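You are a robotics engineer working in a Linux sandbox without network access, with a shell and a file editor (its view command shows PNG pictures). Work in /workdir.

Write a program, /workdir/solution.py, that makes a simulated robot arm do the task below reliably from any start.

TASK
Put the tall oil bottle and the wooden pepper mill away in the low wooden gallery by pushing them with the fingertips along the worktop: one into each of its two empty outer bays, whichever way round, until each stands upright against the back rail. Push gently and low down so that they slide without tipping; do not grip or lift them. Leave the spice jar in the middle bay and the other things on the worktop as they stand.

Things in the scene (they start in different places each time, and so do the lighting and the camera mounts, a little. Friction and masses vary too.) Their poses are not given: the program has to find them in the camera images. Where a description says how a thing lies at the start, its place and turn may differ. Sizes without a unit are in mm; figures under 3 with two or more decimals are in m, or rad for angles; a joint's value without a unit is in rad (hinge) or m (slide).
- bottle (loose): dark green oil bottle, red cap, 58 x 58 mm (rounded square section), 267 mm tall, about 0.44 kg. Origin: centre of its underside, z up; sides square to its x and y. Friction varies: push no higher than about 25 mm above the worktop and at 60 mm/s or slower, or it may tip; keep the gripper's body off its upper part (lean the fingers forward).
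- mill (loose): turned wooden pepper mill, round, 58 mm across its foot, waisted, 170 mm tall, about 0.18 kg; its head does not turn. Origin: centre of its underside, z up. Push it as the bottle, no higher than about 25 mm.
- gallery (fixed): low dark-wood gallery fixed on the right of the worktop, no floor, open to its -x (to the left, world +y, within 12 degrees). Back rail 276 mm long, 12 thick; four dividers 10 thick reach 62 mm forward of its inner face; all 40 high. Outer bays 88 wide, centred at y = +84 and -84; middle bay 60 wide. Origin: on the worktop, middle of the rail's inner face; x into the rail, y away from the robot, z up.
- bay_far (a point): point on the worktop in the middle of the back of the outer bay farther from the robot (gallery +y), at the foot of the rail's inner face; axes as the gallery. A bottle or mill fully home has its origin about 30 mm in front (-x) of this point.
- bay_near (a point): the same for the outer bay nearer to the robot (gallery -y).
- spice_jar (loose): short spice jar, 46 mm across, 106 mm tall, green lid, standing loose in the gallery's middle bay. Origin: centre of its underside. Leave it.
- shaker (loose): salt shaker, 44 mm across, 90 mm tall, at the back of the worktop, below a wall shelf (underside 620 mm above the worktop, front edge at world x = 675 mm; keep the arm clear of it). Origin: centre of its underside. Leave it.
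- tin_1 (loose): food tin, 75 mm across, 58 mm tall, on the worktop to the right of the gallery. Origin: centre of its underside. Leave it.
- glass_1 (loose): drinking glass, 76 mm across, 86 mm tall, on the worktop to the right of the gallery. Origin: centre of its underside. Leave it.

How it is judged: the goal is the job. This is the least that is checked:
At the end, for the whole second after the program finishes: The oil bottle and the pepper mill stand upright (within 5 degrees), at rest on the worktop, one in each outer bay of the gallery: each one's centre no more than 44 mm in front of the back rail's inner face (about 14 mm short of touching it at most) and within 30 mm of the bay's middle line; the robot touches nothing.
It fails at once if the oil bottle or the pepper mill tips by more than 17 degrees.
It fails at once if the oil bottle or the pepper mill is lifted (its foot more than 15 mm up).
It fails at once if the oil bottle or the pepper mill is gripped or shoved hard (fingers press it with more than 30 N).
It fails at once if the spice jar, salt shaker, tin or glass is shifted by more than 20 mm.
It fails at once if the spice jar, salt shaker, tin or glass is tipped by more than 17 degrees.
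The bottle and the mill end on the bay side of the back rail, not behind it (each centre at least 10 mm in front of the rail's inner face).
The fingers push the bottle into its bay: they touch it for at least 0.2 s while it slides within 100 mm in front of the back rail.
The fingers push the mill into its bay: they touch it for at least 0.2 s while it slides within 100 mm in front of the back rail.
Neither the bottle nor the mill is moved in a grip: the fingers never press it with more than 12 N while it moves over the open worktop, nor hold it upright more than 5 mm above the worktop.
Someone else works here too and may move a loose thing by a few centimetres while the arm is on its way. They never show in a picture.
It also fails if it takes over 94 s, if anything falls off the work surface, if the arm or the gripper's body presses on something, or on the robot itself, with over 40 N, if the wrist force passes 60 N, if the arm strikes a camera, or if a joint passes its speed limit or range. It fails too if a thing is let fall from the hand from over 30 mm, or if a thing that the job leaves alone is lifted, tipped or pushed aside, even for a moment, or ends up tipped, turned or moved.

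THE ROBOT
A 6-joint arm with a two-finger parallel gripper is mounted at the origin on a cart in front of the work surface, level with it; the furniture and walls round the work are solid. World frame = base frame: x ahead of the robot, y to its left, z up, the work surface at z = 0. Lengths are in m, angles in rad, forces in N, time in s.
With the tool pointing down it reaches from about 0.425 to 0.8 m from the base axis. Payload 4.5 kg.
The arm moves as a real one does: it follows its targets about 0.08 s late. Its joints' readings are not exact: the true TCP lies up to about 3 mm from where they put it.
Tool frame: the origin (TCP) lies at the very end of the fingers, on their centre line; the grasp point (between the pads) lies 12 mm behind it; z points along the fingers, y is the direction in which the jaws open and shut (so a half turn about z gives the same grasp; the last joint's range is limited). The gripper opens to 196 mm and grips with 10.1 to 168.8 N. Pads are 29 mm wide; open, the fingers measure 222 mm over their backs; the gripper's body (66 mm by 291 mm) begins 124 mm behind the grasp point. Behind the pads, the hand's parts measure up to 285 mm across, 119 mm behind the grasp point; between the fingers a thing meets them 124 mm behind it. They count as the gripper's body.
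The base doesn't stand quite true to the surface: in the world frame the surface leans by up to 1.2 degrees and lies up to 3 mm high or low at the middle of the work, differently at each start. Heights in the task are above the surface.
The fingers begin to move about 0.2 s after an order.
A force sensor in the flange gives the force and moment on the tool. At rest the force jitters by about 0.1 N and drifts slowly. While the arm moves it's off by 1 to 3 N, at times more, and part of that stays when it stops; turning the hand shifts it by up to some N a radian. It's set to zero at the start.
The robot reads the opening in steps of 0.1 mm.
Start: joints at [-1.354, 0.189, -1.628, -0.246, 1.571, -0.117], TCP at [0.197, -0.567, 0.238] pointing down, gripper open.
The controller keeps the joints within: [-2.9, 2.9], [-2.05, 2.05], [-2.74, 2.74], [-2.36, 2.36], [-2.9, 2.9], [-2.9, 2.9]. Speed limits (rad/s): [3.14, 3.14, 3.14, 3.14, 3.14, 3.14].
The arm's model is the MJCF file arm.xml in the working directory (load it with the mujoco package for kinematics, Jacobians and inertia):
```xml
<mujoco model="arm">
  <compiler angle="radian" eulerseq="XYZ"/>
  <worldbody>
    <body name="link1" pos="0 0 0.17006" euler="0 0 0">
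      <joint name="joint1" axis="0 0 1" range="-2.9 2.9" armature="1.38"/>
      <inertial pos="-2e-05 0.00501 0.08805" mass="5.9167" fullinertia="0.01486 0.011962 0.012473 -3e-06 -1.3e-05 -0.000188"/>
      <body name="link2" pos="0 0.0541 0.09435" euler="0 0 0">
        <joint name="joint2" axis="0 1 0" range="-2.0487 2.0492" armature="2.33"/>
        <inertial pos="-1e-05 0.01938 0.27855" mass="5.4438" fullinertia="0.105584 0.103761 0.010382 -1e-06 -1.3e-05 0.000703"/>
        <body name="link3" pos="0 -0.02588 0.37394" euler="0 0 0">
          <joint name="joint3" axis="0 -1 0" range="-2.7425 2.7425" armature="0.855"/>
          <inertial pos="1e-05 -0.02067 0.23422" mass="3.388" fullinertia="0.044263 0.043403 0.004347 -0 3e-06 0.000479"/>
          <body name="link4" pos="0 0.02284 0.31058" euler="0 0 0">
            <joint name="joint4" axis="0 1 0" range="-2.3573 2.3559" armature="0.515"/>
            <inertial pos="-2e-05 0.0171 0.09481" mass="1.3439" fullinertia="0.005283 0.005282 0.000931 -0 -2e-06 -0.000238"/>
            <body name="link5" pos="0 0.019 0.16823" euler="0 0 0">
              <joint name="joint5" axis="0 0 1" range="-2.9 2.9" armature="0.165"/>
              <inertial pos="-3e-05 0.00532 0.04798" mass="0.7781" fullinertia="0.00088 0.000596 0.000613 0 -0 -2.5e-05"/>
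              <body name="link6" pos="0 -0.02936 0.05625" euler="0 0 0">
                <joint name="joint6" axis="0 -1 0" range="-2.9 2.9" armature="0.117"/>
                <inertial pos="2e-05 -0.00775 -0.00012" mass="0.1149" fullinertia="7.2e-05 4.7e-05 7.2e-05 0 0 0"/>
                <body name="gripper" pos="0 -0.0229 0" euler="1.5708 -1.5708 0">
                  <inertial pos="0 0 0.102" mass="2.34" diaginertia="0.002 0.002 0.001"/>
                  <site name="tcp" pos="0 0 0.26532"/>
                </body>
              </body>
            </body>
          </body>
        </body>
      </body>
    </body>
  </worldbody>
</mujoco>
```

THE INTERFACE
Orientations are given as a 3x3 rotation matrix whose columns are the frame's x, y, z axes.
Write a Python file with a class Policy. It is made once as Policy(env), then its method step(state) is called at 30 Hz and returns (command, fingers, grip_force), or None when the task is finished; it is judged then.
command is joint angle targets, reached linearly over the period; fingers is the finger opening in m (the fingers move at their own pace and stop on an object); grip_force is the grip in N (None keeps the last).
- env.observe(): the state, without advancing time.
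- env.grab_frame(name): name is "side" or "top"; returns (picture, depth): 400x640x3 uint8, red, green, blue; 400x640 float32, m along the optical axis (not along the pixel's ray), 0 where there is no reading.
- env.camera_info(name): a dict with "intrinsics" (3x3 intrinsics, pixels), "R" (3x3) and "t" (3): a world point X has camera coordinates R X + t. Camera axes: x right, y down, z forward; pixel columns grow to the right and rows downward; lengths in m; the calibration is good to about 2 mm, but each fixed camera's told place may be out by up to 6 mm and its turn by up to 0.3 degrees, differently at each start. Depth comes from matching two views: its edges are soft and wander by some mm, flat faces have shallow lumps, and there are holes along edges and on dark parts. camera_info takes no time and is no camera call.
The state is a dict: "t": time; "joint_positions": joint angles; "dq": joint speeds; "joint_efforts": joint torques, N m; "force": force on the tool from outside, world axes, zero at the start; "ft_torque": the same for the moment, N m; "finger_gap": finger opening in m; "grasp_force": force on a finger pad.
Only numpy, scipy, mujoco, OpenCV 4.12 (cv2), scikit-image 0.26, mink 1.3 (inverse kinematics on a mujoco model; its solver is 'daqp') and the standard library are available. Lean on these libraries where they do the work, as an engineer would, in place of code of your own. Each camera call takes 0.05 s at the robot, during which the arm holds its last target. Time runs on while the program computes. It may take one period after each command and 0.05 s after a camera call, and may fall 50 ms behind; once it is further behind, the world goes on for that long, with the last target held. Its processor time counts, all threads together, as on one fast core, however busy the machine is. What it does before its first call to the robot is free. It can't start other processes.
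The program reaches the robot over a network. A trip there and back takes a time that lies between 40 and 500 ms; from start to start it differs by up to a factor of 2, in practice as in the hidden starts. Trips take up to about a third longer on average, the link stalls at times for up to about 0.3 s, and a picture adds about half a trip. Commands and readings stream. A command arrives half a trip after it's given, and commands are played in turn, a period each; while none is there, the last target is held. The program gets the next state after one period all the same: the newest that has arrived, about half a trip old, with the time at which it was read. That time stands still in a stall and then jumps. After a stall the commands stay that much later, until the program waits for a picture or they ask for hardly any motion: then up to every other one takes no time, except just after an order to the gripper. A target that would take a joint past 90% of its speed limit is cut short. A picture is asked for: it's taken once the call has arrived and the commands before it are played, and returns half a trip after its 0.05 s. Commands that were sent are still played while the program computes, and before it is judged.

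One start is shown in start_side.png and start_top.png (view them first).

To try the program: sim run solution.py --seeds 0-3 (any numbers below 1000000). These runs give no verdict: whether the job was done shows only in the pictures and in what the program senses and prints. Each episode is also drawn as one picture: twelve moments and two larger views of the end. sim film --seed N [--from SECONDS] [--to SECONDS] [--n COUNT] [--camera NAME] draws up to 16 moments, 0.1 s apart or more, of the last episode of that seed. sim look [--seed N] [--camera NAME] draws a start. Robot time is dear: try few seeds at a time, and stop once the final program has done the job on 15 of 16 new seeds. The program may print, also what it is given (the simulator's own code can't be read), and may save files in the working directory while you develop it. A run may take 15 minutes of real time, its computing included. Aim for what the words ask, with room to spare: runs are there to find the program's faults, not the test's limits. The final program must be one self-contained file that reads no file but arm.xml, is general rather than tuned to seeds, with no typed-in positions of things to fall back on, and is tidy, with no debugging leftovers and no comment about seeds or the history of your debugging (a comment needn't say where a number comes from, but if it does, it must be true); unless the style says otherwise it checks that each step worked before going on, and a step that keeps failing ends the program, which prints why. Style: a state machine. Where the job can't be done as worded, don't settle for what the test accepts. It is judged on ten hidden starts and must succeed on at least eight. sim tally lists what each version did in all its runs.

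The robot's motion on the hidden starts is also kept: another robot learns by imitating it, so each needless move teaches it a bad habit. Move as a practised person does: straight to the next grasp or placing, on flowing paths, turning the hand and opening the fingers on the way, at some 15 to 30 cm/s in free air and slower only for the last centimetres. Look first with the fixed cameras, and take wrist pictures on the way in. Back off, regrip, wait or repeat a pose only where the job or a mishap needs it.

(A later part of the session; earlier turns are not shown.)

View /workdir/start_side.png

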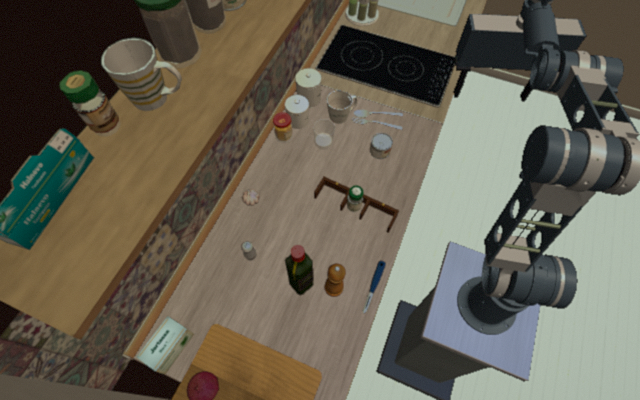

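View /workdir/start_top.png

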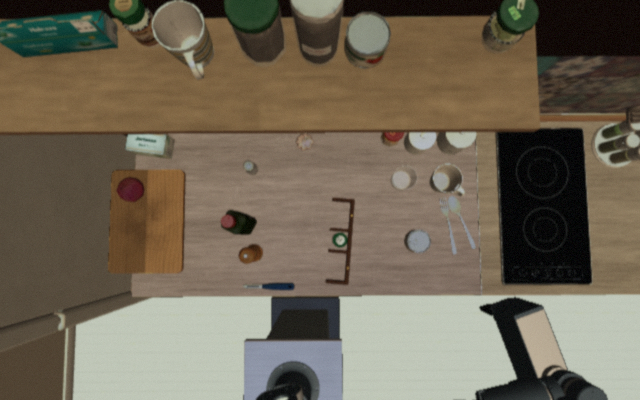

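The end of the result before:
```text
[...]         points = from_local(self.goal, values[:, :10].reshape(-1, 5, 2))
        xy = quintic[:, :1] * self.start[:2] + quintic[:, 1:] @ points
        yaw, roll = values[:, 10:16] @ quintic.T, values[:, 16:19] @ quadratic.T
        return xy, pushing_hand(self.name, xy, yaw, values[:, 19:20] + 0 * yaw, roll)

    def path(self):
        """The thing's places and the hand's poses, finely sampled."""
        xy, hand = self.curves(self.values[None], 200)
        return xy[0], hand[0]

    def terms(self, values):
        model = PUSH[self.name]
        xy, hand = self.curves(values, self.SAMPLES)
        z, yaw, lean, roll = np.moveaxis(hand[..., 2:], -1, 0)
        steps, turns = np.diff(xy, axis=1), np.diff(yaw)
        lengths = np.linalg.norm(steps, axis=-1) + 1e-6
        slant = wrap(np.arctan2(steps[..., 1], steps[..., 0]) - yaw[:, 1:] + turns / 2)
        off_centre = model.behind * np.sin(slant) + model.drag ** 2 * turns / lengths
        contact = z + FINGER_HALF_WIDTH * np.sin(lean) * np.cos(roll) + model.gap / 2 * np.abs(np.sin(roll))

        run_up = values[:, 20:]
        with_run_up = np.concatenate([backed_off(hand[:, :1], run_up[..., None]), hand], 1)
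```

View /workdir/pics/film_74_300.png

```bash
cd /workdir && sed -n 620,950p solution.py
```

```bash
cd /workdir && sed -n 950,1300p solution.py; cat v10.py; cat v5.py
```

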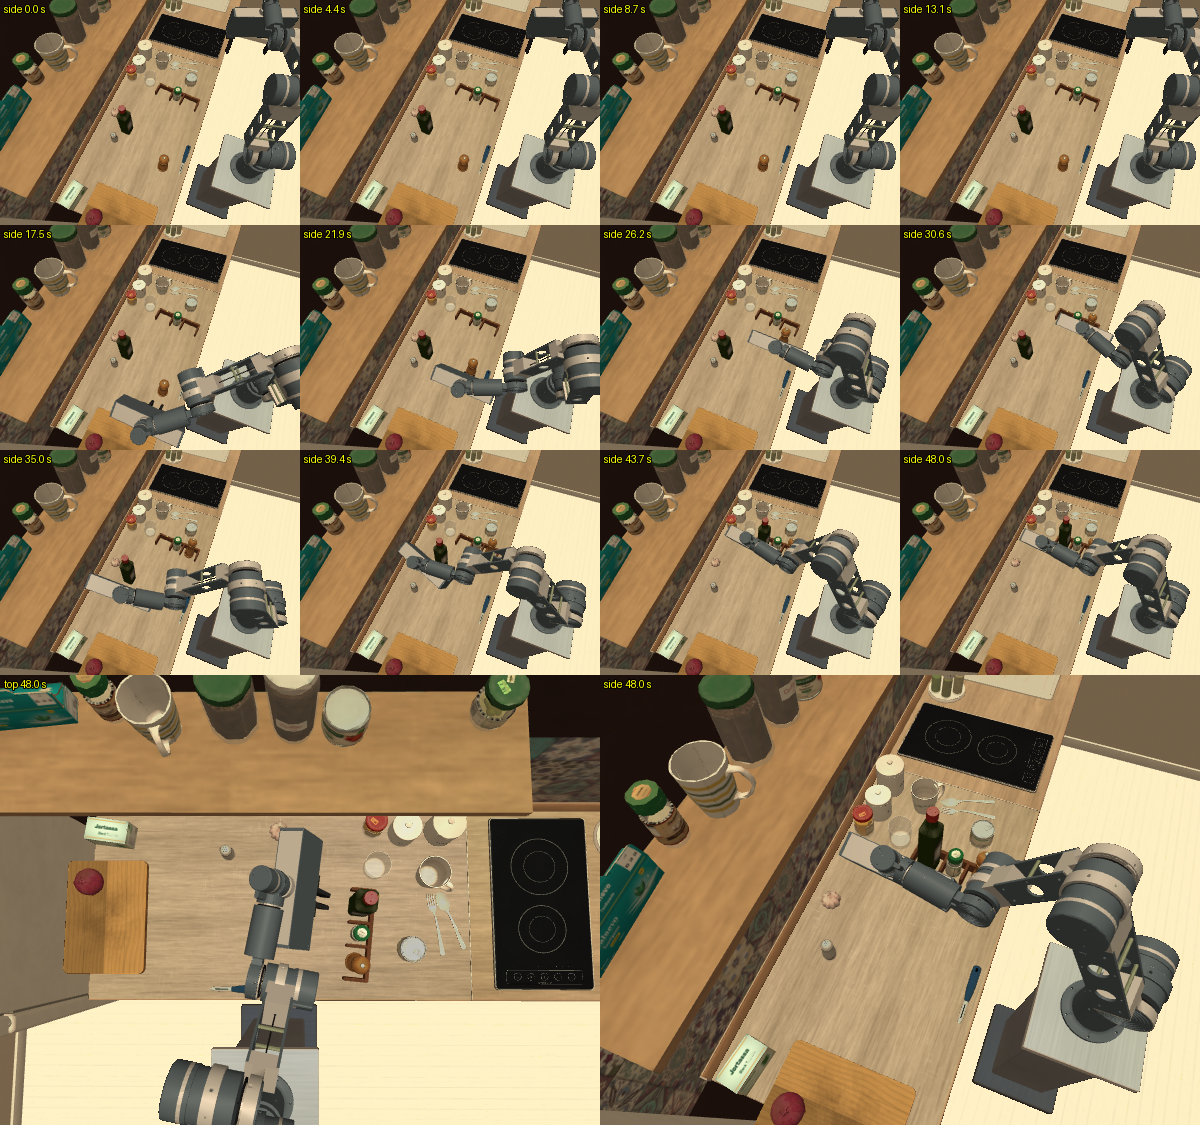

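```text
        with_run_up = np.concatenate([backed_off(hand[:, :1], run_up[..., None]), hand], 1)
        room = self.surroundings.hand_room(with_run_up, model.gap, self.others)
        to_things, to_fixed, reach = np.moveaxis(room, -1, 0)
        to_dividers, to_others = self.surroundings.thing_room(self.name, xy, yaw, self.others)
        gained = np.cumsum(np.pad(lengths, ((0, 0), (1, 0))), 1) / 4
        shortfalls = [
            MARGIN - to_things, MARGIN - to_fixed, -reach,
            1.5 * (np.minimum(DIVIDER_MARGIN, to_dividers[:, :1] + gained) - to_dividers),
            np.minimum(MARGIN, to_others[:, :1] + gained) - to_others,
            2 * (np.abs(off_centre) - model.support), 0.06 * (np.abs(slant) - model.slant),
            2 * (contact - PUSH_HEIGHT), 0.1 * (np.abs(roll) - ROLL_LIMIT),
            0.3 * (LEAN_RANGE[0] - lean[:, :1]), 0.3 * (lean[:, :1] - LEAN_RANGE[1]), 4 * (RUN_UP[0] - run_up)]
        costs = [
            12 * lengths, 60 * np.diff(steps, axis=1).reshape(len(values), -1), 1.2 * turns, 0.2 * slant,
            0.35 * roll, 1.5 * (lean[:, :1] - LEAN), 50 * (run_up - RUN_UP[1]),
            4 * np.maximum(TRAVEL_MARGIN - to_things, 0)]
        end_turn = yaw[:, -1:] - self.goal[2]
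        if self.bay is None:
            costs.append(30 * values[:, 8:10])
        else:
            costs += [1000 * values[:, 8:9], 100 * values[:, 9:10], 3 * slant[:, -2:],
                      (15 if model.flat else 3) * end_turn]
        if model.flat:
            skew = wrap(yaw[:, :1] - self.start[2], np.pi / 2)
            costs.append(5 * skew)
            shortfalls.append(0.15 * (np.abs(skew) - 7 * DEG))
        return np.hstack(costs), np.hstack(shortfalls)

    def guesses(self, count):
        """Varied smooth curves from the start to the goal, with the hand facing along them."""
        rng = np.random.default_rng(0)
        start = to_local(self.goal, self.start[:2])
        length, direct = np.linalg.norm(start), np.arctan2(-start[1], -start[0])
        spread = np.linspace(0.05, 1, count)
        first = direct + spread * rng.uniform(-1.8, 1.8, count)
        if PUSH[self.name].flat:
            first -= wrap(first + self.goal[2] - self.start[2], np.pi / 2)
        handles = length * rng.uniform(0.15, 0.3, (2, count, 1))
        points = np.zeros((count, 6, 2))
        points[:, 0] = start
        points[:, 1] = start + handles[0] * heading(first)
        points[:, 2] = start + 2 * handles[0] * heading(0.7 * first + 0.3 * direct)
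        points[:, 3, :1], points[:, 4, :1] = -2 * handles[1], -handles[1]
        points[:, 2:4, 1] += spread[:, None] * rng.normal(0, 0.05, (count, 1))
        quintic = self.BASES[self.SAMPLES][0]
        tangents = np.gradient(quintic @ points, axis=1)
        yaws = np.unwrap(np.arctan2(tangents[..., 1], tangents[..., 0])) @ np.linalg.pinv(quintic).T
        rolls = spread[:, None] * rng.uniform(-ROLL_LIMIT, ROLL_LIMIT, (count, 1)) * [1, 1, 0.3]
        return np.c_[points[:, 1:].reshape(count, -1), yaws + self.goal[2], rolls,
                     rng.uniform(*LEAN_RANGE, count), np.full(count, RUN_UP[1])]

    def refine(self, values):
        found = optimise(self.terms, values, self.SCALE, 25)
        if found[1] < self.cost:
            self.values, self.cost, self.shortfall = found
        return self

    def solve(self, attempts):
        for guess in best_of(self.terms, self.guesses(40 * attempts), attempts):
            if self.refine(guess).shortfall < COMFORTABLE and self.cost < AWKWARD_COST:
                break
        return self


def home_pose(gallery, bay):
    return np.r_[from_local(gallery, (-HALF_WIDTH, BAY_MIDDLES[bay])), gallery[2]]


def bays_taken(gallery, things):
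    """The bay in which each thing stands at least partly, by name."""
    local = {name: to_local(gallery, pose[:2]) for name, pose in things.items()}
    return {name: bay for name, (x, y) in local.items() for bay, middle in enumerate(BAY_MIDDLES)
            if -BAY_DEPTH - HALF_WIDTH / 2 < x < 0 and abs(y - middle) < 0.025}


def best_sequence(pending, things, surroundings, attempts, tolerance):
    """Of the cheapest strokes that fill the bays, one for each pending thing: their cost and the first, or None."""
    taken = bays_taken(surroundings.gallery, things)

    def stroke(name, bay, scene):
        return Stroke(name, home_pose(surroundings.gallery, bay), bay, scene, surroundings).solve(attempts)

    firsts = [stroke(name, bay, things) for name in pending for bay in (0, 1)
              if all((other == name) == (its_bay == bay) for other, its_bay in taken.items())]
    best, best_cost = None, np.inf
    for first in sorted(firsts, key=lambda s: s.cost):
        if first.shortfall < tolerance and first.cost < best_cost:
            strokes = [first] + [stroke(name, 1 - first.bay, {**things, first.name: first.goal})
                                 for name in pending if name != first.name]
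            cost = sum(s.cost for s in strokes)
            if cost < best_cost and strokes[-1].shortfall < tolerance:
                best, best_cost = first, cost
    return best_cost, best


def room_making_stroke(pending, things, surroundings, tries):
    """A short straight stroke after which the bays can be filled, or None."""
    strokes = []
    for name, length in itertools.product(pending, (0.04, 0.10)):
        pose = things[name]
        for yaw in np.arange(0, 360, 90 if PUSH[name].flat else 30) * DEG + pose[2]:
            yaw = wrap(yaw + np.pi / 2) - np.pi / 2
            goal = np.r_[pose[:2] + length * heading(yaw), yaw]
            if abs(yaw + np.pi / 2) < 115 * DEG:
                strokes.append(Stroke(name, goal, None, things, surroundings).solve(1))
    for stroke in sorted((s for s in strokes if s.shortfall < TOLERABLE), key=lambda s: s.cost)[:tries]:
        xy, hand = stroke.path()
        after = {**things, stroke.name: np.r_[xy[-1], hand[-1, 3]]}
        if best_sequence(pending, after, surroundings, 1, COMFORTABLE)[1]:
            return stroke
    return None


def next_stroke(pending, things, surroundings):
    """The stroke to make now, searching longer only where the things stand awkwardly; or None."""
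    cost, stroke = best_sequence(pending, things, surroundings, 1, TOLERABLE)
    if cost > 2 * AWKWARD_COST * len(pending):
        new_cost, new_stroke = best_sequence(pending, things, surroundings, 3, UTMOST)
        if new_cost < cost:
            stroke = new_stroke
    if stroke is not None and stroke.shortfall < TOLERABLE:
        return stroke
    return (room_making_stroke(pending, things, surroundings, tries=6 if stroke else 20) or stroke
            or best_sequence(pending, things, surroundings, 8, UTMOST)[1])


def travel_margins(things, to_things):
    return np.r_[np.full(len(things), to_things), min(to_things, 0.028), 0.003]


def clear_pose(hand, thing, gap, things, surroundings, margin, highest, eye):
    """A pose near hand, behind and above the thing, that is well clear of everything and hides nothing from eye."""
    xy = things[thing][:2]
    poses = []
    for share in (0, 0.4, 0.8):
        turn = share * wrap(surroundings.gallery[2] - hand[3])
        swung = np.r_[xy + turned(hand[:2] - xy, turn), hand[2], hand[3] + turn, hand[4:]]
        poses += [backed_off(swung, back, up) for back in (0.06, 0.04, 0.02, RUN_UP[0])
                  for up in np.arange(0.04, highest - hand[2], 0.015)]
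    poses = np.array(poses)
    weights = np.r_[np.ones(len(things)), 2, 2]
    short = (weights * (travel_margins(things, margin) - surroundings.hand_room(poses, gap, things))).max(-1)
    cost = (poses[:, 2] + 0.1 * np.abs(poses[:, 3] - hand[3]) + 20 * np.maximum(short, 0)
            + 0.25 * hidden_by_arm(poses, thing, xy, eye))
    return poses[np.argmin(cost)]


def route(start, goal, gap, things, surroundings, margin, leave=None, arrive=None):
    """Hand poses along a short smooth way that keeps clear of everything, or None.

    leave and arrive are the directions in which the hand should set out and come in.
    """
    blend = np.array([0, 0.03, 0.2, 0.45, 0.7, 0.9, 1, 1])[:, None]
    margins = travel_margins(things, margin)
    weights = np.r_[np.ones(len(things) + 1), 2]
    end_room = surroundings.hand_room(np.array([start, goal]), gap, things)
    coarse = spline_basis(len(blend), 3, 36)

    def curve(values, basis):
        controls = np.tile(start + blend * (goal - start), (len(values), 1, 1))
        controls[:, 1:-1, :3] = values.reshape(len(values), -1, 3)
        return basis @ controls

    def terms(values):
        hand = curve(values, coarse)
        steps = np.diff(hand[..., :3], axis=1)
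        lengths = np.linalg.norm(steps, axis=-1)
        from_ends = np.linalg.norm(hand[..., None, :3] - [start[:3], goal[:3]], axis=-1)
        wanted = np.minimum(margins, (end_room + 0.25 * from_ends[..., None]).min(-2))
        short = (weights * (wanted - surroundings.hand_room(hand, gap, things))).reshape(len(values), -1)
        costs = [15 * lengths, 80 * np.diff(steps, axis=1).reshape(len(values), -1)]
        for i, direction in ((0, leave), (-1, arrive)):
            if direction is not None:
                along = np.maximum(lengths[:, [i]], 0.003) * direction / np.linalg.norm(direction)
                costs.append(400 * (steps[:, i] - along))
        return np.hstack(costs), np.hstack([short, min(start[2], goal[2]) - hand[..., 2]])

    # First guesses run straight from the start, through two scattered corners, to the goal.
    rng, count = np.random.default_rng(0), 80
    spread = np.linspace(0, 1, count)[:, None] ** 0.3
    first = start[:3] + 0.2 * (goal - start)[:3] + spread * rng.uniform((-0.1, 0, 0), (0.1, 0.1, 0.3), (count, 3))
    second = goal[:3] + spread * rng.uniform((-0.2, -0.05, 0), (0.08, 0.12, 0.35), (count, 3))
    guesses = np.hstack([(start[:3] + first) / 2, first, (2 * first + second) / 3, (first + 2 * second) / 3,
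                         second, (second + 2 * goal[:3]) / 3])
    best = (None, np.inf, np.inf)
    for values in best_of(terms, guesses, 8):
        found = optimise(terms, values, np.full(len(values), 0.05), 20)
        best = min(best, found, key=lambda result: result[2])
        if best[2] < 0.2 * margin:
            break
    return curve(best[0][None], spline_basis(len(blend), 3, 200))[0] if best[2] < 0.35 * margin else None


# ---------------------------------------------------------------- moving

TRAVEL_SPEED, APPROACH_SPEED, TOUCH_SPEED = 0.28, 0.16, 0.03
PUSH_SPEED, BAY_SPEED, SEAT_SPEED = 0.05, 0.04, 0.005
ACCELERATION, JOINT_SPEED = 0.6, 2.4
GRIP_FORCE = 40.0
# Rises in force (at the wrist, on a pad) that end a move.
TRAVEL_FORCE, JAM_FORCE, SEAT_FORCE = (16.0, 6.0), (8.0, 3.5), (4.5, 0.7)
SEAT_ZONE = 0.003                          # the last stretch before the rail, covered at a creep
TOUCHING_GAP, SEATED_GAP = 0.002, 0.005    # seen gaps to the rail: needing no more push, and counting as home
CHECK_BEFORE_HOME = 0.105
LAST_LOOK_HEIGHT = 0.125
BACK_OUT = 0.018
MAX_SURVEYS, MAX_LOOKS, MAX_PLANS = 3, 2, 7


def arc_length(points):
    return np.r_[0, np.cumsum(np.linalg.norm(np.diff(points, axis=0), axis=1))]


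def timed(poses, speeds):
    """Fractional indices into poses, one for each period, for a smooth move from rest to rest.

    speeds are the TCP's limits; turns count as travel too, at 0.3 m a radian.
    """
    points = poses * [1, 1, 1, 0.3, 0.3, 0.3]
    s = arc_length(points) + 1e-9 * np.arange(len(poses))
    speeds = np.minimum(speeds * np.gradient(s) / (np.gradient(arc_length(poses[:, :3])) + 1e-9), TRAVEL_SPEED)
    bend = np.linalg.norm(np.gradient(np.gradient(points, s, axis=0), s, axis=0), axis=1)
    squared = np.minimum(np.square(speeds), 1.5 * ACCELERATION / (bend + 1e-6))
    squared[[0, -1]] = 0
    gain = 2 * ACCELERATION * s
    squared = np.minimum.accumulate(squared - gain) + gain
    squared = np.minimum.accumulate((squared + gain)[::-1])[::-1] - gain
    speed = np.sqrt(np.maximum(squared, 1e-8))
    times = np.r_[0, np.cumsum(2 * np.diff(s) / (speed[1:] + speed[:-1]))]
    along = np.interp(np.arange(-1, times[-1] / PERIOD + 3) * PERIOD, times, s)
    return np.interp(ndimage.uniform_filter1d(along, 5, mode="nearest"), s, np.arange(len(s)))


class Arm:
    """Kinematics between joint angles and hand poses in the worktop frame."""

    def __init__(self, joints, rotation, origin):
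        model = mujoco.MjModel.from_xml_path("arm.xml")
        self.target, self.measured = mink.Configuration(model, joints), mink.Configuration(model)
        self.task = mink.FrameTask("tcp", "site", position_cost=1.0, orientation_cost=0.3)
        self.limits = [mink.ConfigurationLimit(model, min_distance_from_limits=0.01)]
        self.rotation, self.origin = rotation, origin

    def hand(self, joints):
        self.measured.update(joints)
        tcp = self.measured.get_transform_frame_to_world("tcp", "site")
        return hand_pose(self.rotation.T @ (tcp.translation() - self.origin),
                         self.rotation.T @ tcp.rotation().as_matrix())

    def joints(self, hand):
        self.task.set_target(mink.SE3.from_rotation_and_translation(
            mink.SO3.from_matrix(self.rotation @ hand_axes(hand)), self.rotation @ hand[:3] + self.origin))
        for _ in range(3):
            step = mink.solve_ik(self.target, [self.task], 1.0, "daqp", damping=1e-8, limits=self.limits)
            self.target.integrate_inplace(step, 1.0)
        if np.linalg.norm(self.task.compute_error(self.target)[:3]) > 0.004:
            raise Failure("the planned path leaves the arm's reach")
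        return self.target.q


# ---------------------------------------------------------------- the job

class State(enum.Enum):
    SURVEY = enum.auto()     # find the worktop, the gallery and all that stands about
    PLAN = enum.auto()       # choose the next stroke
    TRAVEL = enum.auto()     # go to a clear pose behind the thing
    AIM = enum.auto()        # look again, as things may have been moved, and fit the stroke to that
    DESCEND = enum.auto()    # where the clear pose is high up, come down for a last look
    PUSH = enum.auto()       # close in and slide the thing to the front of its bay
    STEER = enum.auto()      # see that it has followed, and correct the rest of the stroke
    SEAT = enum.auto()       # slide it on until it meets the rail
    CONFIRM = enum.auto()    # see that it stands at the rail
    CREEP = enum.auto()      # if it stands just short, push on very gently
    REGROUP = enum.auto()    # see where an unfinished stroke has left it
    WITHDRAW = enum.auto()   # take the hand away and check the result
    DONE = enum.auto()


class Policy:
    """A state machine.  Each state is a generator of commands that returns the next state."""

    def __init__(self, env):
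        self.env = env
        self.cameras = self.arm = self.surroundings = None
        self.things = {}
        self.reading = None                 # the robot's newest state
        self.hand = self.gap = None         # the hand pose and finger opening last ordered
        self.course = None                  # the direction in which the hand last moved
        self.stroke = None
        self.track = self.poses = None      # what is left of the stroke, for the thing and for the hand
        self.survey_count = self.plan_count = 0
        self.touching = False
        self.commands = self.run()

    def step(self, state):
        self.reading = state
        return next(self.commands, None)

    def run(self):
        state = State.SURVEY
        try:
            while state is not State.DONE:
                outcome = getattr(self, state.name.lower())()
                state = outcome if isinstance(outcome, State) else (yield from outcome)
            print("Done:", "; ".join(map(self.describe, self.things)))
        except Failure as failure:
            print(f"Giving up in {state.name}: {failure}.")
            if self.touching:
                yield from self.follow(self.back_out(), PUSH_SPEED, JAM_FORCE)

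    # ---- states

    def survey(self):
        self.survey_count += 1
        self.cameras = {name: Camera(self.env.camera_info(name)) for name in ("top", "side")}
        frames = {name: self.env.grab_frame(name) for name in self.cameras}
        planes = []
        for name, camera in self.cameras.items():
            planes.append(fit_worktop(camera.cloud(frames[name][1])))
            camera.rebase(*plane_frame(planes[-1]))
        # The cameras' heights are less certain than the worktop's own, so they count only in part.
        self.arm = Arm(self.reading["joint_positions"], *plane_frame(np.mean(planes, 0) * [1, 1, 0.25]))
        self.hand = self.arm.hand(self.reading["joint_positions"])

        top, side = (View(self.cameras[name], *frames[name]) for name in ("top", "side"))
        gallery = top.find_gallery()
        self.things = {} if gallery is None else top.find_things(placed("gallery", gallery))
        if len(self.things) < len(HEIGHT):
            if self.survey_count < MAX_SURVEYS:
                return State.SURVEY
            raise Failure("the gallery, the bottle and the mill cannot all be made out")
```

```text
            raise Failure("the gallery, the bottle and the mill cannot all be made out")

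        # Bring the side camera into line with the top one, then let the two meet half way.
        shifts = [pose[:2] - self.things[name][:2] for name, pose in side.find_things([]).items()]
        apart = np.mean(shifts, 0) if shifts else np.zeros(2)
        side.camera.move(-apart)
        from_side = side.obstacle_points(self.thing_parts(), gallery) - np.r_[apart, 0]
        points = np.vstack([top.obstacle_points(self.thing_parts(), gallery), from_side[top.misses(from_side)]])
        x, y, z = points.T
        on_robot = (x < WORK_LOW[0]) | ((np.hypot(x - self.hand[0], y - self.hand[1]) < 0.25) & (z > 0.12))
        self.surroundings = Surroundings(gallery, points[~on_robot & (z < SHELF_UNDERSIDE - 0.1)])
        self.move_scene(apart / 2)
        return State.PLAN

    def plan(self):
        pending = [name for name in self.things if not self.is_home(name)]
        if not pending:
            return State.WITHDRAW
        if self.plan_count == MAX_PLANS:
            raise Failure(f"the {' and the '.join(pending)} would not go home in {MAX_PLANS} tries")
        self.plan_count += 1
        self.stroke = next_stroke(pending, self.things, self.surroundings)
        if self.stroke is None:
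            raise Failure(f"there is no safe way to push the {' or the '.join(pending)}")
        start = self.stroke.path()[1][0]
        in_place = (not self.touching and self.gap == PUSH[self.stroke.name].gap
                    and np.hypot(*(start - self.hand)[:2]) < 0.11 and abs(start[3] - self.hand[3]) < 45 * DEG)
        return State.PUSH if in_place else State.TRAVEL

    def travel(self):
        gap = PUSH[self.stroke.name].gap
        yield from self.go_clear_of(self.stroke.path()[1][0], gap, TRAVEL_MARGIN)
        for _ in range(60):
            if abs(self.reading["finger_gap"] - gap) < 0.002:
                return State.AIM
            yield self.command(self.hand)
        raise Failure("the fingers do not reach their opening")

    def aim(self):
        old = self.stroke
        seen = self.must_see([old.name], wanted=self.things)
        view, hand = seen[old.name], self.measured_hand()
        if len(seen) == len(self.things):
            points = view.obstacle_points(self.thing_parts() + hand_parts(hand, self.gap), self.surroundings.gallery)
            self.surroundings.update(points[over_worktop(points) & (points[:, 2] < 0.12)])
        offset = view.find_fingers(hand, self.gap, self.thing_parts() + placed("gallery", self.surroundings.gallery))
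        if offset is not None:
            self.move_scene(-offset)

        goal = old.goal if old.bay is None else home_pose(self.surroundings.gallery, old.bay)
        self.stroke = Stroke(old.name, goal, old.bay, self.things, self.surroundings).refine(old.values)
        if (self.stroke.shortfall > max(TOLERABLE, old.shortfall + 0.001)
                or self.stroke.cost > 1.3 * old.cost + AWKWARD_COST):
            return State.PLAN
        return State.DESCEND if self.hand[2] > LAST_LOOK_HEIGHT else State.PUSH

    def descend(self):
        yield from self.go_clear_of(self.stroke.path()[1][0], self.gap, MARGIN, highest=LAST_LOOK_HEIGHT)
        return State.AIM

    def push(self):
        self.track, self.poses = self.stroke.path()
        slope = np.interp(self.stroke.run_up, RUN_UP, (2.5, 0.15))
        approach = self.way_to(backed_off(self.poses[0], RUN_UP[0]), self.gap, MARGIN,
                               arrive=np.r_[heading(self.poses[0, 3]), -slope])
        s = arc_length(self.track)
        last = len(s) - 1 if self.stroke.bay is None else self.checkpoint(s)
        lead_in = np.vstack([approach, np.linspace(approach[-1], self.poses[0], 12)[1:-1]])
        to_go = arc_length(lead_in[::-1, :3])[::-1]
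        speeds = np.r_[np.interp(to_go, (0.008, 0.05), (TOUCH_SPEED, APPROACH_SPEED)),
                       np.interp(s[:last + 1], (0.005, 0.02), (TOUCH_SPEED, PUSH_SPEED))]
        self.touching = True
        blocked = yield from self.follow(np.vstack([lead_in, self.poses[:last + 1]]), speeds, JAM_FORCE)
        self.track, self.poses = self.track[last:], self.poses[last:]
        if blocked:
            print(f"The fingers met resistance on the way with the {self.stroke.name}.")
        return State.REGROUP if blocked or self.stroke.bay is None else State.STEER

    def steer(self):
        name, on_pads = self.stroke.name, self.reading["grasp_force"] > 0.05
        if name not in self.look([name]):
            return State.SEAT if on_pads else State.REGROUP
        pose, yaw = self.things[name], self.hand[3]
        offset = turned(pose[:2] - self.track[0], -yaw)
        skew = wrap(pose[2] - yaw, np.pi / 2) if PUSH[name].flat else 0.0
        if np.abs(offset).max() > 0.014 or abs(skew) > 17 * DEG:
            print(f"The {name} has strayed from the fingers; starting the stroke afresh.")
            return State.PLAN
        s = arc_length(self.track)
        share = np.interp(s, (0, min(0.06, s[-1])), (0, 1))[:, None]
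        self.poses[:, :2] -= share * turned(offset, self.poses[:, 3])
        return State.SEAT

    def seat(self):
        beyond = self.poses[-1] + SEATED_GAP * self.into_bay()
        poses = np.vstack([self.poses, np.linspace(self.poses[-1], beyond, 8)[1:]])
        to_rail = arc_length(poses[::-1, :3])[::-1] - SEATED_GAP
        speeds = np.interp(to_rail, (SEAT_ZONE, 0.013, 0.07), (SEAT_SPEED, BAY_SPEED, PUSH_SPEED))
        yield from self.follow(poses, speeds, np.where(to_rail[:, None] < 2 * SEAT_ZONE, SEAT_FORCE, JAM_FORCE))
        return State.CONFIRM

    def confirm(self):
        name = self.stroke.name
        if name not in self.look([name]):
            return State.REGROUP
        if self.in_bay(name) and self.gap_to_rail(name) < TOUCHING_GAP:
            return State.PLAN
        print(f"The {name} stands {1000 * self.gap_to_rail(name):.0f} mm short of the rail.")
        return State.CREEP if self.in_bay(name) and self.gap_to_rail(name) < 0.02 else State.PLAN

    def creep(self):
        beyond = self.hand + (self.gap_to_rail(self.stroke.name) + SEATED_GAP) * self.into_bay()
        yield from self.follow(np.linspace(self.hand, beyond), SEAT_SPEED, SEAT_FORCE)
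        return State.REGROUP

    def regroup(self):
        name = self.stroke.name
        if name not in self.look([name]):
            at_fingers = backed_off(self.hand, -FINGER_HALF_WIDTH - PUSH[name].behind)
            self.things[name] = at_fingers[[0, 1, 3]]
            yield from self.go_clear_of(self.hand, self.gap, MARGIN)
            self.must_see([name])
        return State.PLAN

    def withdraw(self):
        yield from self.go_clear_of(self.hand, self.gap, MARGIN)
        self.must_see(list(self.things))
        return State.DONE if all(map(self.is_home, self.things)) else State.PLAN

    # ---- looking

    def look(self, wanted):
        """Find the things anew, with the side camera too if a wanted one is hidden from the top.

        Returns the view in which each thing was found.  One that was not found keeps its pose.
        """
        seen = {}
        for name, camera in self.cameras.items():
            view = View(camera, *self.env.grab_frame(name))
            others = hand_parts(self.measured_hand(), self.gap) + placed("gallery", self.surroundings.gallery)
            for thing, pose in view.find_things(others).items():
                if thing not in seen:
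                    self.things[thing], seen[thing] = pose, view
            if all(thing in seen for thing in wanted):
                break
        return seen

    def must_see(self, needed, wanted=()):
        for _ in range(MAX_LOOKS):
            seen = self.look([*needed, *wanted])
            if all(thing in seen for thing in needed):
                return seen
        raise Failure(f"the cameras do not show the {' and the '.join(needed)} standing on the worktop")

    def measured_hand(self):
        self.reading = self.env.observe()
        return self.arm.hand(self.reading["joint_positions"])

    def checkpoint(self, s):
        """Where along the stroke to stop for a look: before the bay, the thing under way and in view."""
        best = max(s[-1] - CHECK_BEFORE_HOME, min(0.03, s[-1] - 0.02))
        hidden = hidden_by_arm(self.poses, self.stroke.name, self.track, self.cameras["top"].centre)
        return np.argmin(np.abs(s - best) + 0.08 * hidden + (s < min(0.03, best)) + (s > s[-1] - 0.015))

    def move_scene(self, shift):
        """Correct the cameras' places, and with them all that they have shown."""
        for camera in self.cameras.values():
            camera.move(shift)
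        self.surroundings.move(shift)
        self.things = {name: pose + np.r_[shift, 0] for name, pose in self.things.items()}

    def thing_parts(self):
        return [part for name, pose in self.things.items() for part in placed(name, pose)]

    def gap_to_rail(self, name):
        return -to_local(self.surroundings.gallery, self.things[name][:2])[0] - HALF_WIDTH

    def in_bay(self, name):
        return name in bays_taken(self.surroundings.gallery, self.things)

    def is_home(self, name):
        return self.in_bay(name) and self.gap_to_rail(name) < SEATED_GAP

    def describe(self, name):
        gallery = self.surroundings.gallery
        bay = bays_taken(gallery, self.things)[name]
        across = to_local(gallery, self.things[name][:2])[1] - BAY_MIDDLES[bay]
        return (f"{name} in the {('near', 'far')[bay]} bay, {1000 * max(self.gap_to_rail(name), 0):.0f} mm "
                f"from the rail and {1000 * abs(across):.0f} mm off the middle")

    # ---- moving

    def command(self, hand):
        self.hand = hand
        return self.arm.joints(hand), self.gap, GRIP_FORCE

    def into_bay(self):
        """The change of hand pose that moves it one metre towards the rail."""
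        return np.r_[heading(self.surroundings.gallery[2]), np.zeros(4)]

    def back_out(self):
        """Poses that take the fingertips off a thing, back along the line of the push and curving upwards."""
        back = np.linspace(0, BACK_OUT, 12)[:, None]
        return self.hand + np.c_[-back * heading(self.course), 0.3 * back ** 2 / BACK_OUT, np.zeros((12, 3))]

    def way_to(self, goal, gap, margin, arrive=None):
        """Poses from here to goal, first backing out of any contact."""
        lead_out = self.back_out() if self.touching else self.hand[None]
        leave = np.r_[-heading(self.course), 0.6] if self.touching else None
        for share in (1.0, 0.6):
            poses = route(lead_out[-1], goal, gap, self.things, self.surroundings, share * margin, leave, arrive)
            if poses is not None:
                return np.vstack([lead_out[:-1], poses])
        raise Failure("there is no clear way for the hand")

    def go_clear_of(self, hand, gap, margin, highest=0.35):
        """Travel to a clear pose near hand, setting the fingers once they are off whatever they have pushed."""
        goal = clear_pose(hand, self.stroke.name, gap, self.things, self.surroundings, margin, highest,
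                          self.cameras["top"].centre)
        poses = self.way_to(goal, gap, margin)
        gaps = np.where(arc_length(poses[:, :3]) < 0.03, self.gap, gap) if self.touching else gap
        self.touching = False
        if (yield from self.follow(poses, TRAVEL_SPEED, TRAVEL_FORCE, gaps)):
            raise Failure("the hand has run into something")

    def follow(self, poses, speeds, force_limits, gaps=None):
        """Move along poses.  On a sudden rise in the wrist's or the pads' force, ease back and return True."""
        speeds = np.broadcast_to(speeds, len(poses))
        force_limits = np.broadcast_to(force_limits, (len(poses), 2))
        gaps = np.broadcast_to(self.gap if gaps is None else gaps, len(poses))
        path = CubicSpline(np.arange(len(poses)), poses)
        recent = collections.deque(maxlen=24)
        last_time = None
        for index in timed(poses, speeds):
            self.gap = gaps[int(index)]
            # While creeping up to a contact, don't move on without fresh readings.
            while speeds[int(index)] <= SEAT_SPEED and self.reading["t"] == last_time:
                yield self.command(self.hand)
            last_time = self.reading["t"]
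            recent.append(np.r_[self.reading["force"], self.reading["grasp_force"]])
            rise = recent[-1] - np.median(recent, axis=0)
            if ([np.linalg.norm(rise[:3]), rise[3]] > force_limits[int(index)]).any():
                relieved = backed_off(self.arm.hand(self.reading["joint_positions"]), 0.0005)
                for pose in np.linspace(self.hand, relieved, 3)[1:]:
                    yield self.command(pose)
                return True
            dx, dy = path(index, 1)[:2]
            self.course = np.arctan2(dy, dx)
            before = self.arm.target.q
            joints, *fingers = self.command(path(index))
            periods = 1 + int(np.abs(joints - before).max() / (JOINT_SPEED * PERIOD))
            for part in np.linspace(before, joints, periods + 1)[1:]:
                yield part, *fingers
        return False
import pickle,sys
from solution import *
np.set_printoptions(precision=1,suppress=True,linewidth=200)
d=pickle.load(open(f'data/r_{sys.argv[1]}.pkl','rb'));print(d['arm'][0]*1e3,d['arm'][1]*1e3)
for i,(st,t,h,hm,f,gf,q) in enumerate(d['log']):
    if st!='travel' and (i%5==0 or st=='seat' and i%2==0): print(st,'%.2f'%t,h[:3]*1e3,h[3:]/DEG,(hm-h)[:3]*1e3,np.r_[turned(f[:2],-h[3]),f[2]],'%.1f'%gf)
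import pickle,sys
from solution import *
ims=[]
for k in sys.argv[1:]:
  d=pickle.load(open(f'data/r_{k}.pkl','rb'));arm=Arm(np.zeros(6),*d['arm']);seen=None
  for st,n,(im,z),obs,cam,gap in d['frames']:
    if n=="side" or gap is None: continue
    c=Camera(d['info']);c.R,c.t=cam;v=View(c,im,z);h=arm.hand(obs['joint_positions'])
    u0=(c.project(h[:3])-[45,50]).astype(int);s=4
    I=cv2.resize(im[u0[1]:u0[1]+100,u0[0]:u0[0]+90,::-1],None,fx=s,fy=s,interpolation=cv2.INTER_CUBIC);I=(255*(I/255.)**.7).astype(np.uint8)
    for P in finger_parts(h,gap)+[body_part(h)]: cv2.polylines(I,[cv2.convexHull(((c.project(P)-u0+.5)*s-.5).round().astype(np.int32))],True,(0,255,255),1)
    cv2.putText(I,st,(5,15),0,.5,(255,255,255));ims.append(I)
    print(st,{n:v.spot(n) for n in HEIGHT})
while len(ims)%5: ims.append(0*ims[0])
cv2.imwrite('pics/F.png',np.vstack([np.hstack(ims[i:i+5]) for i in range(0,len(ims),5)]))
```

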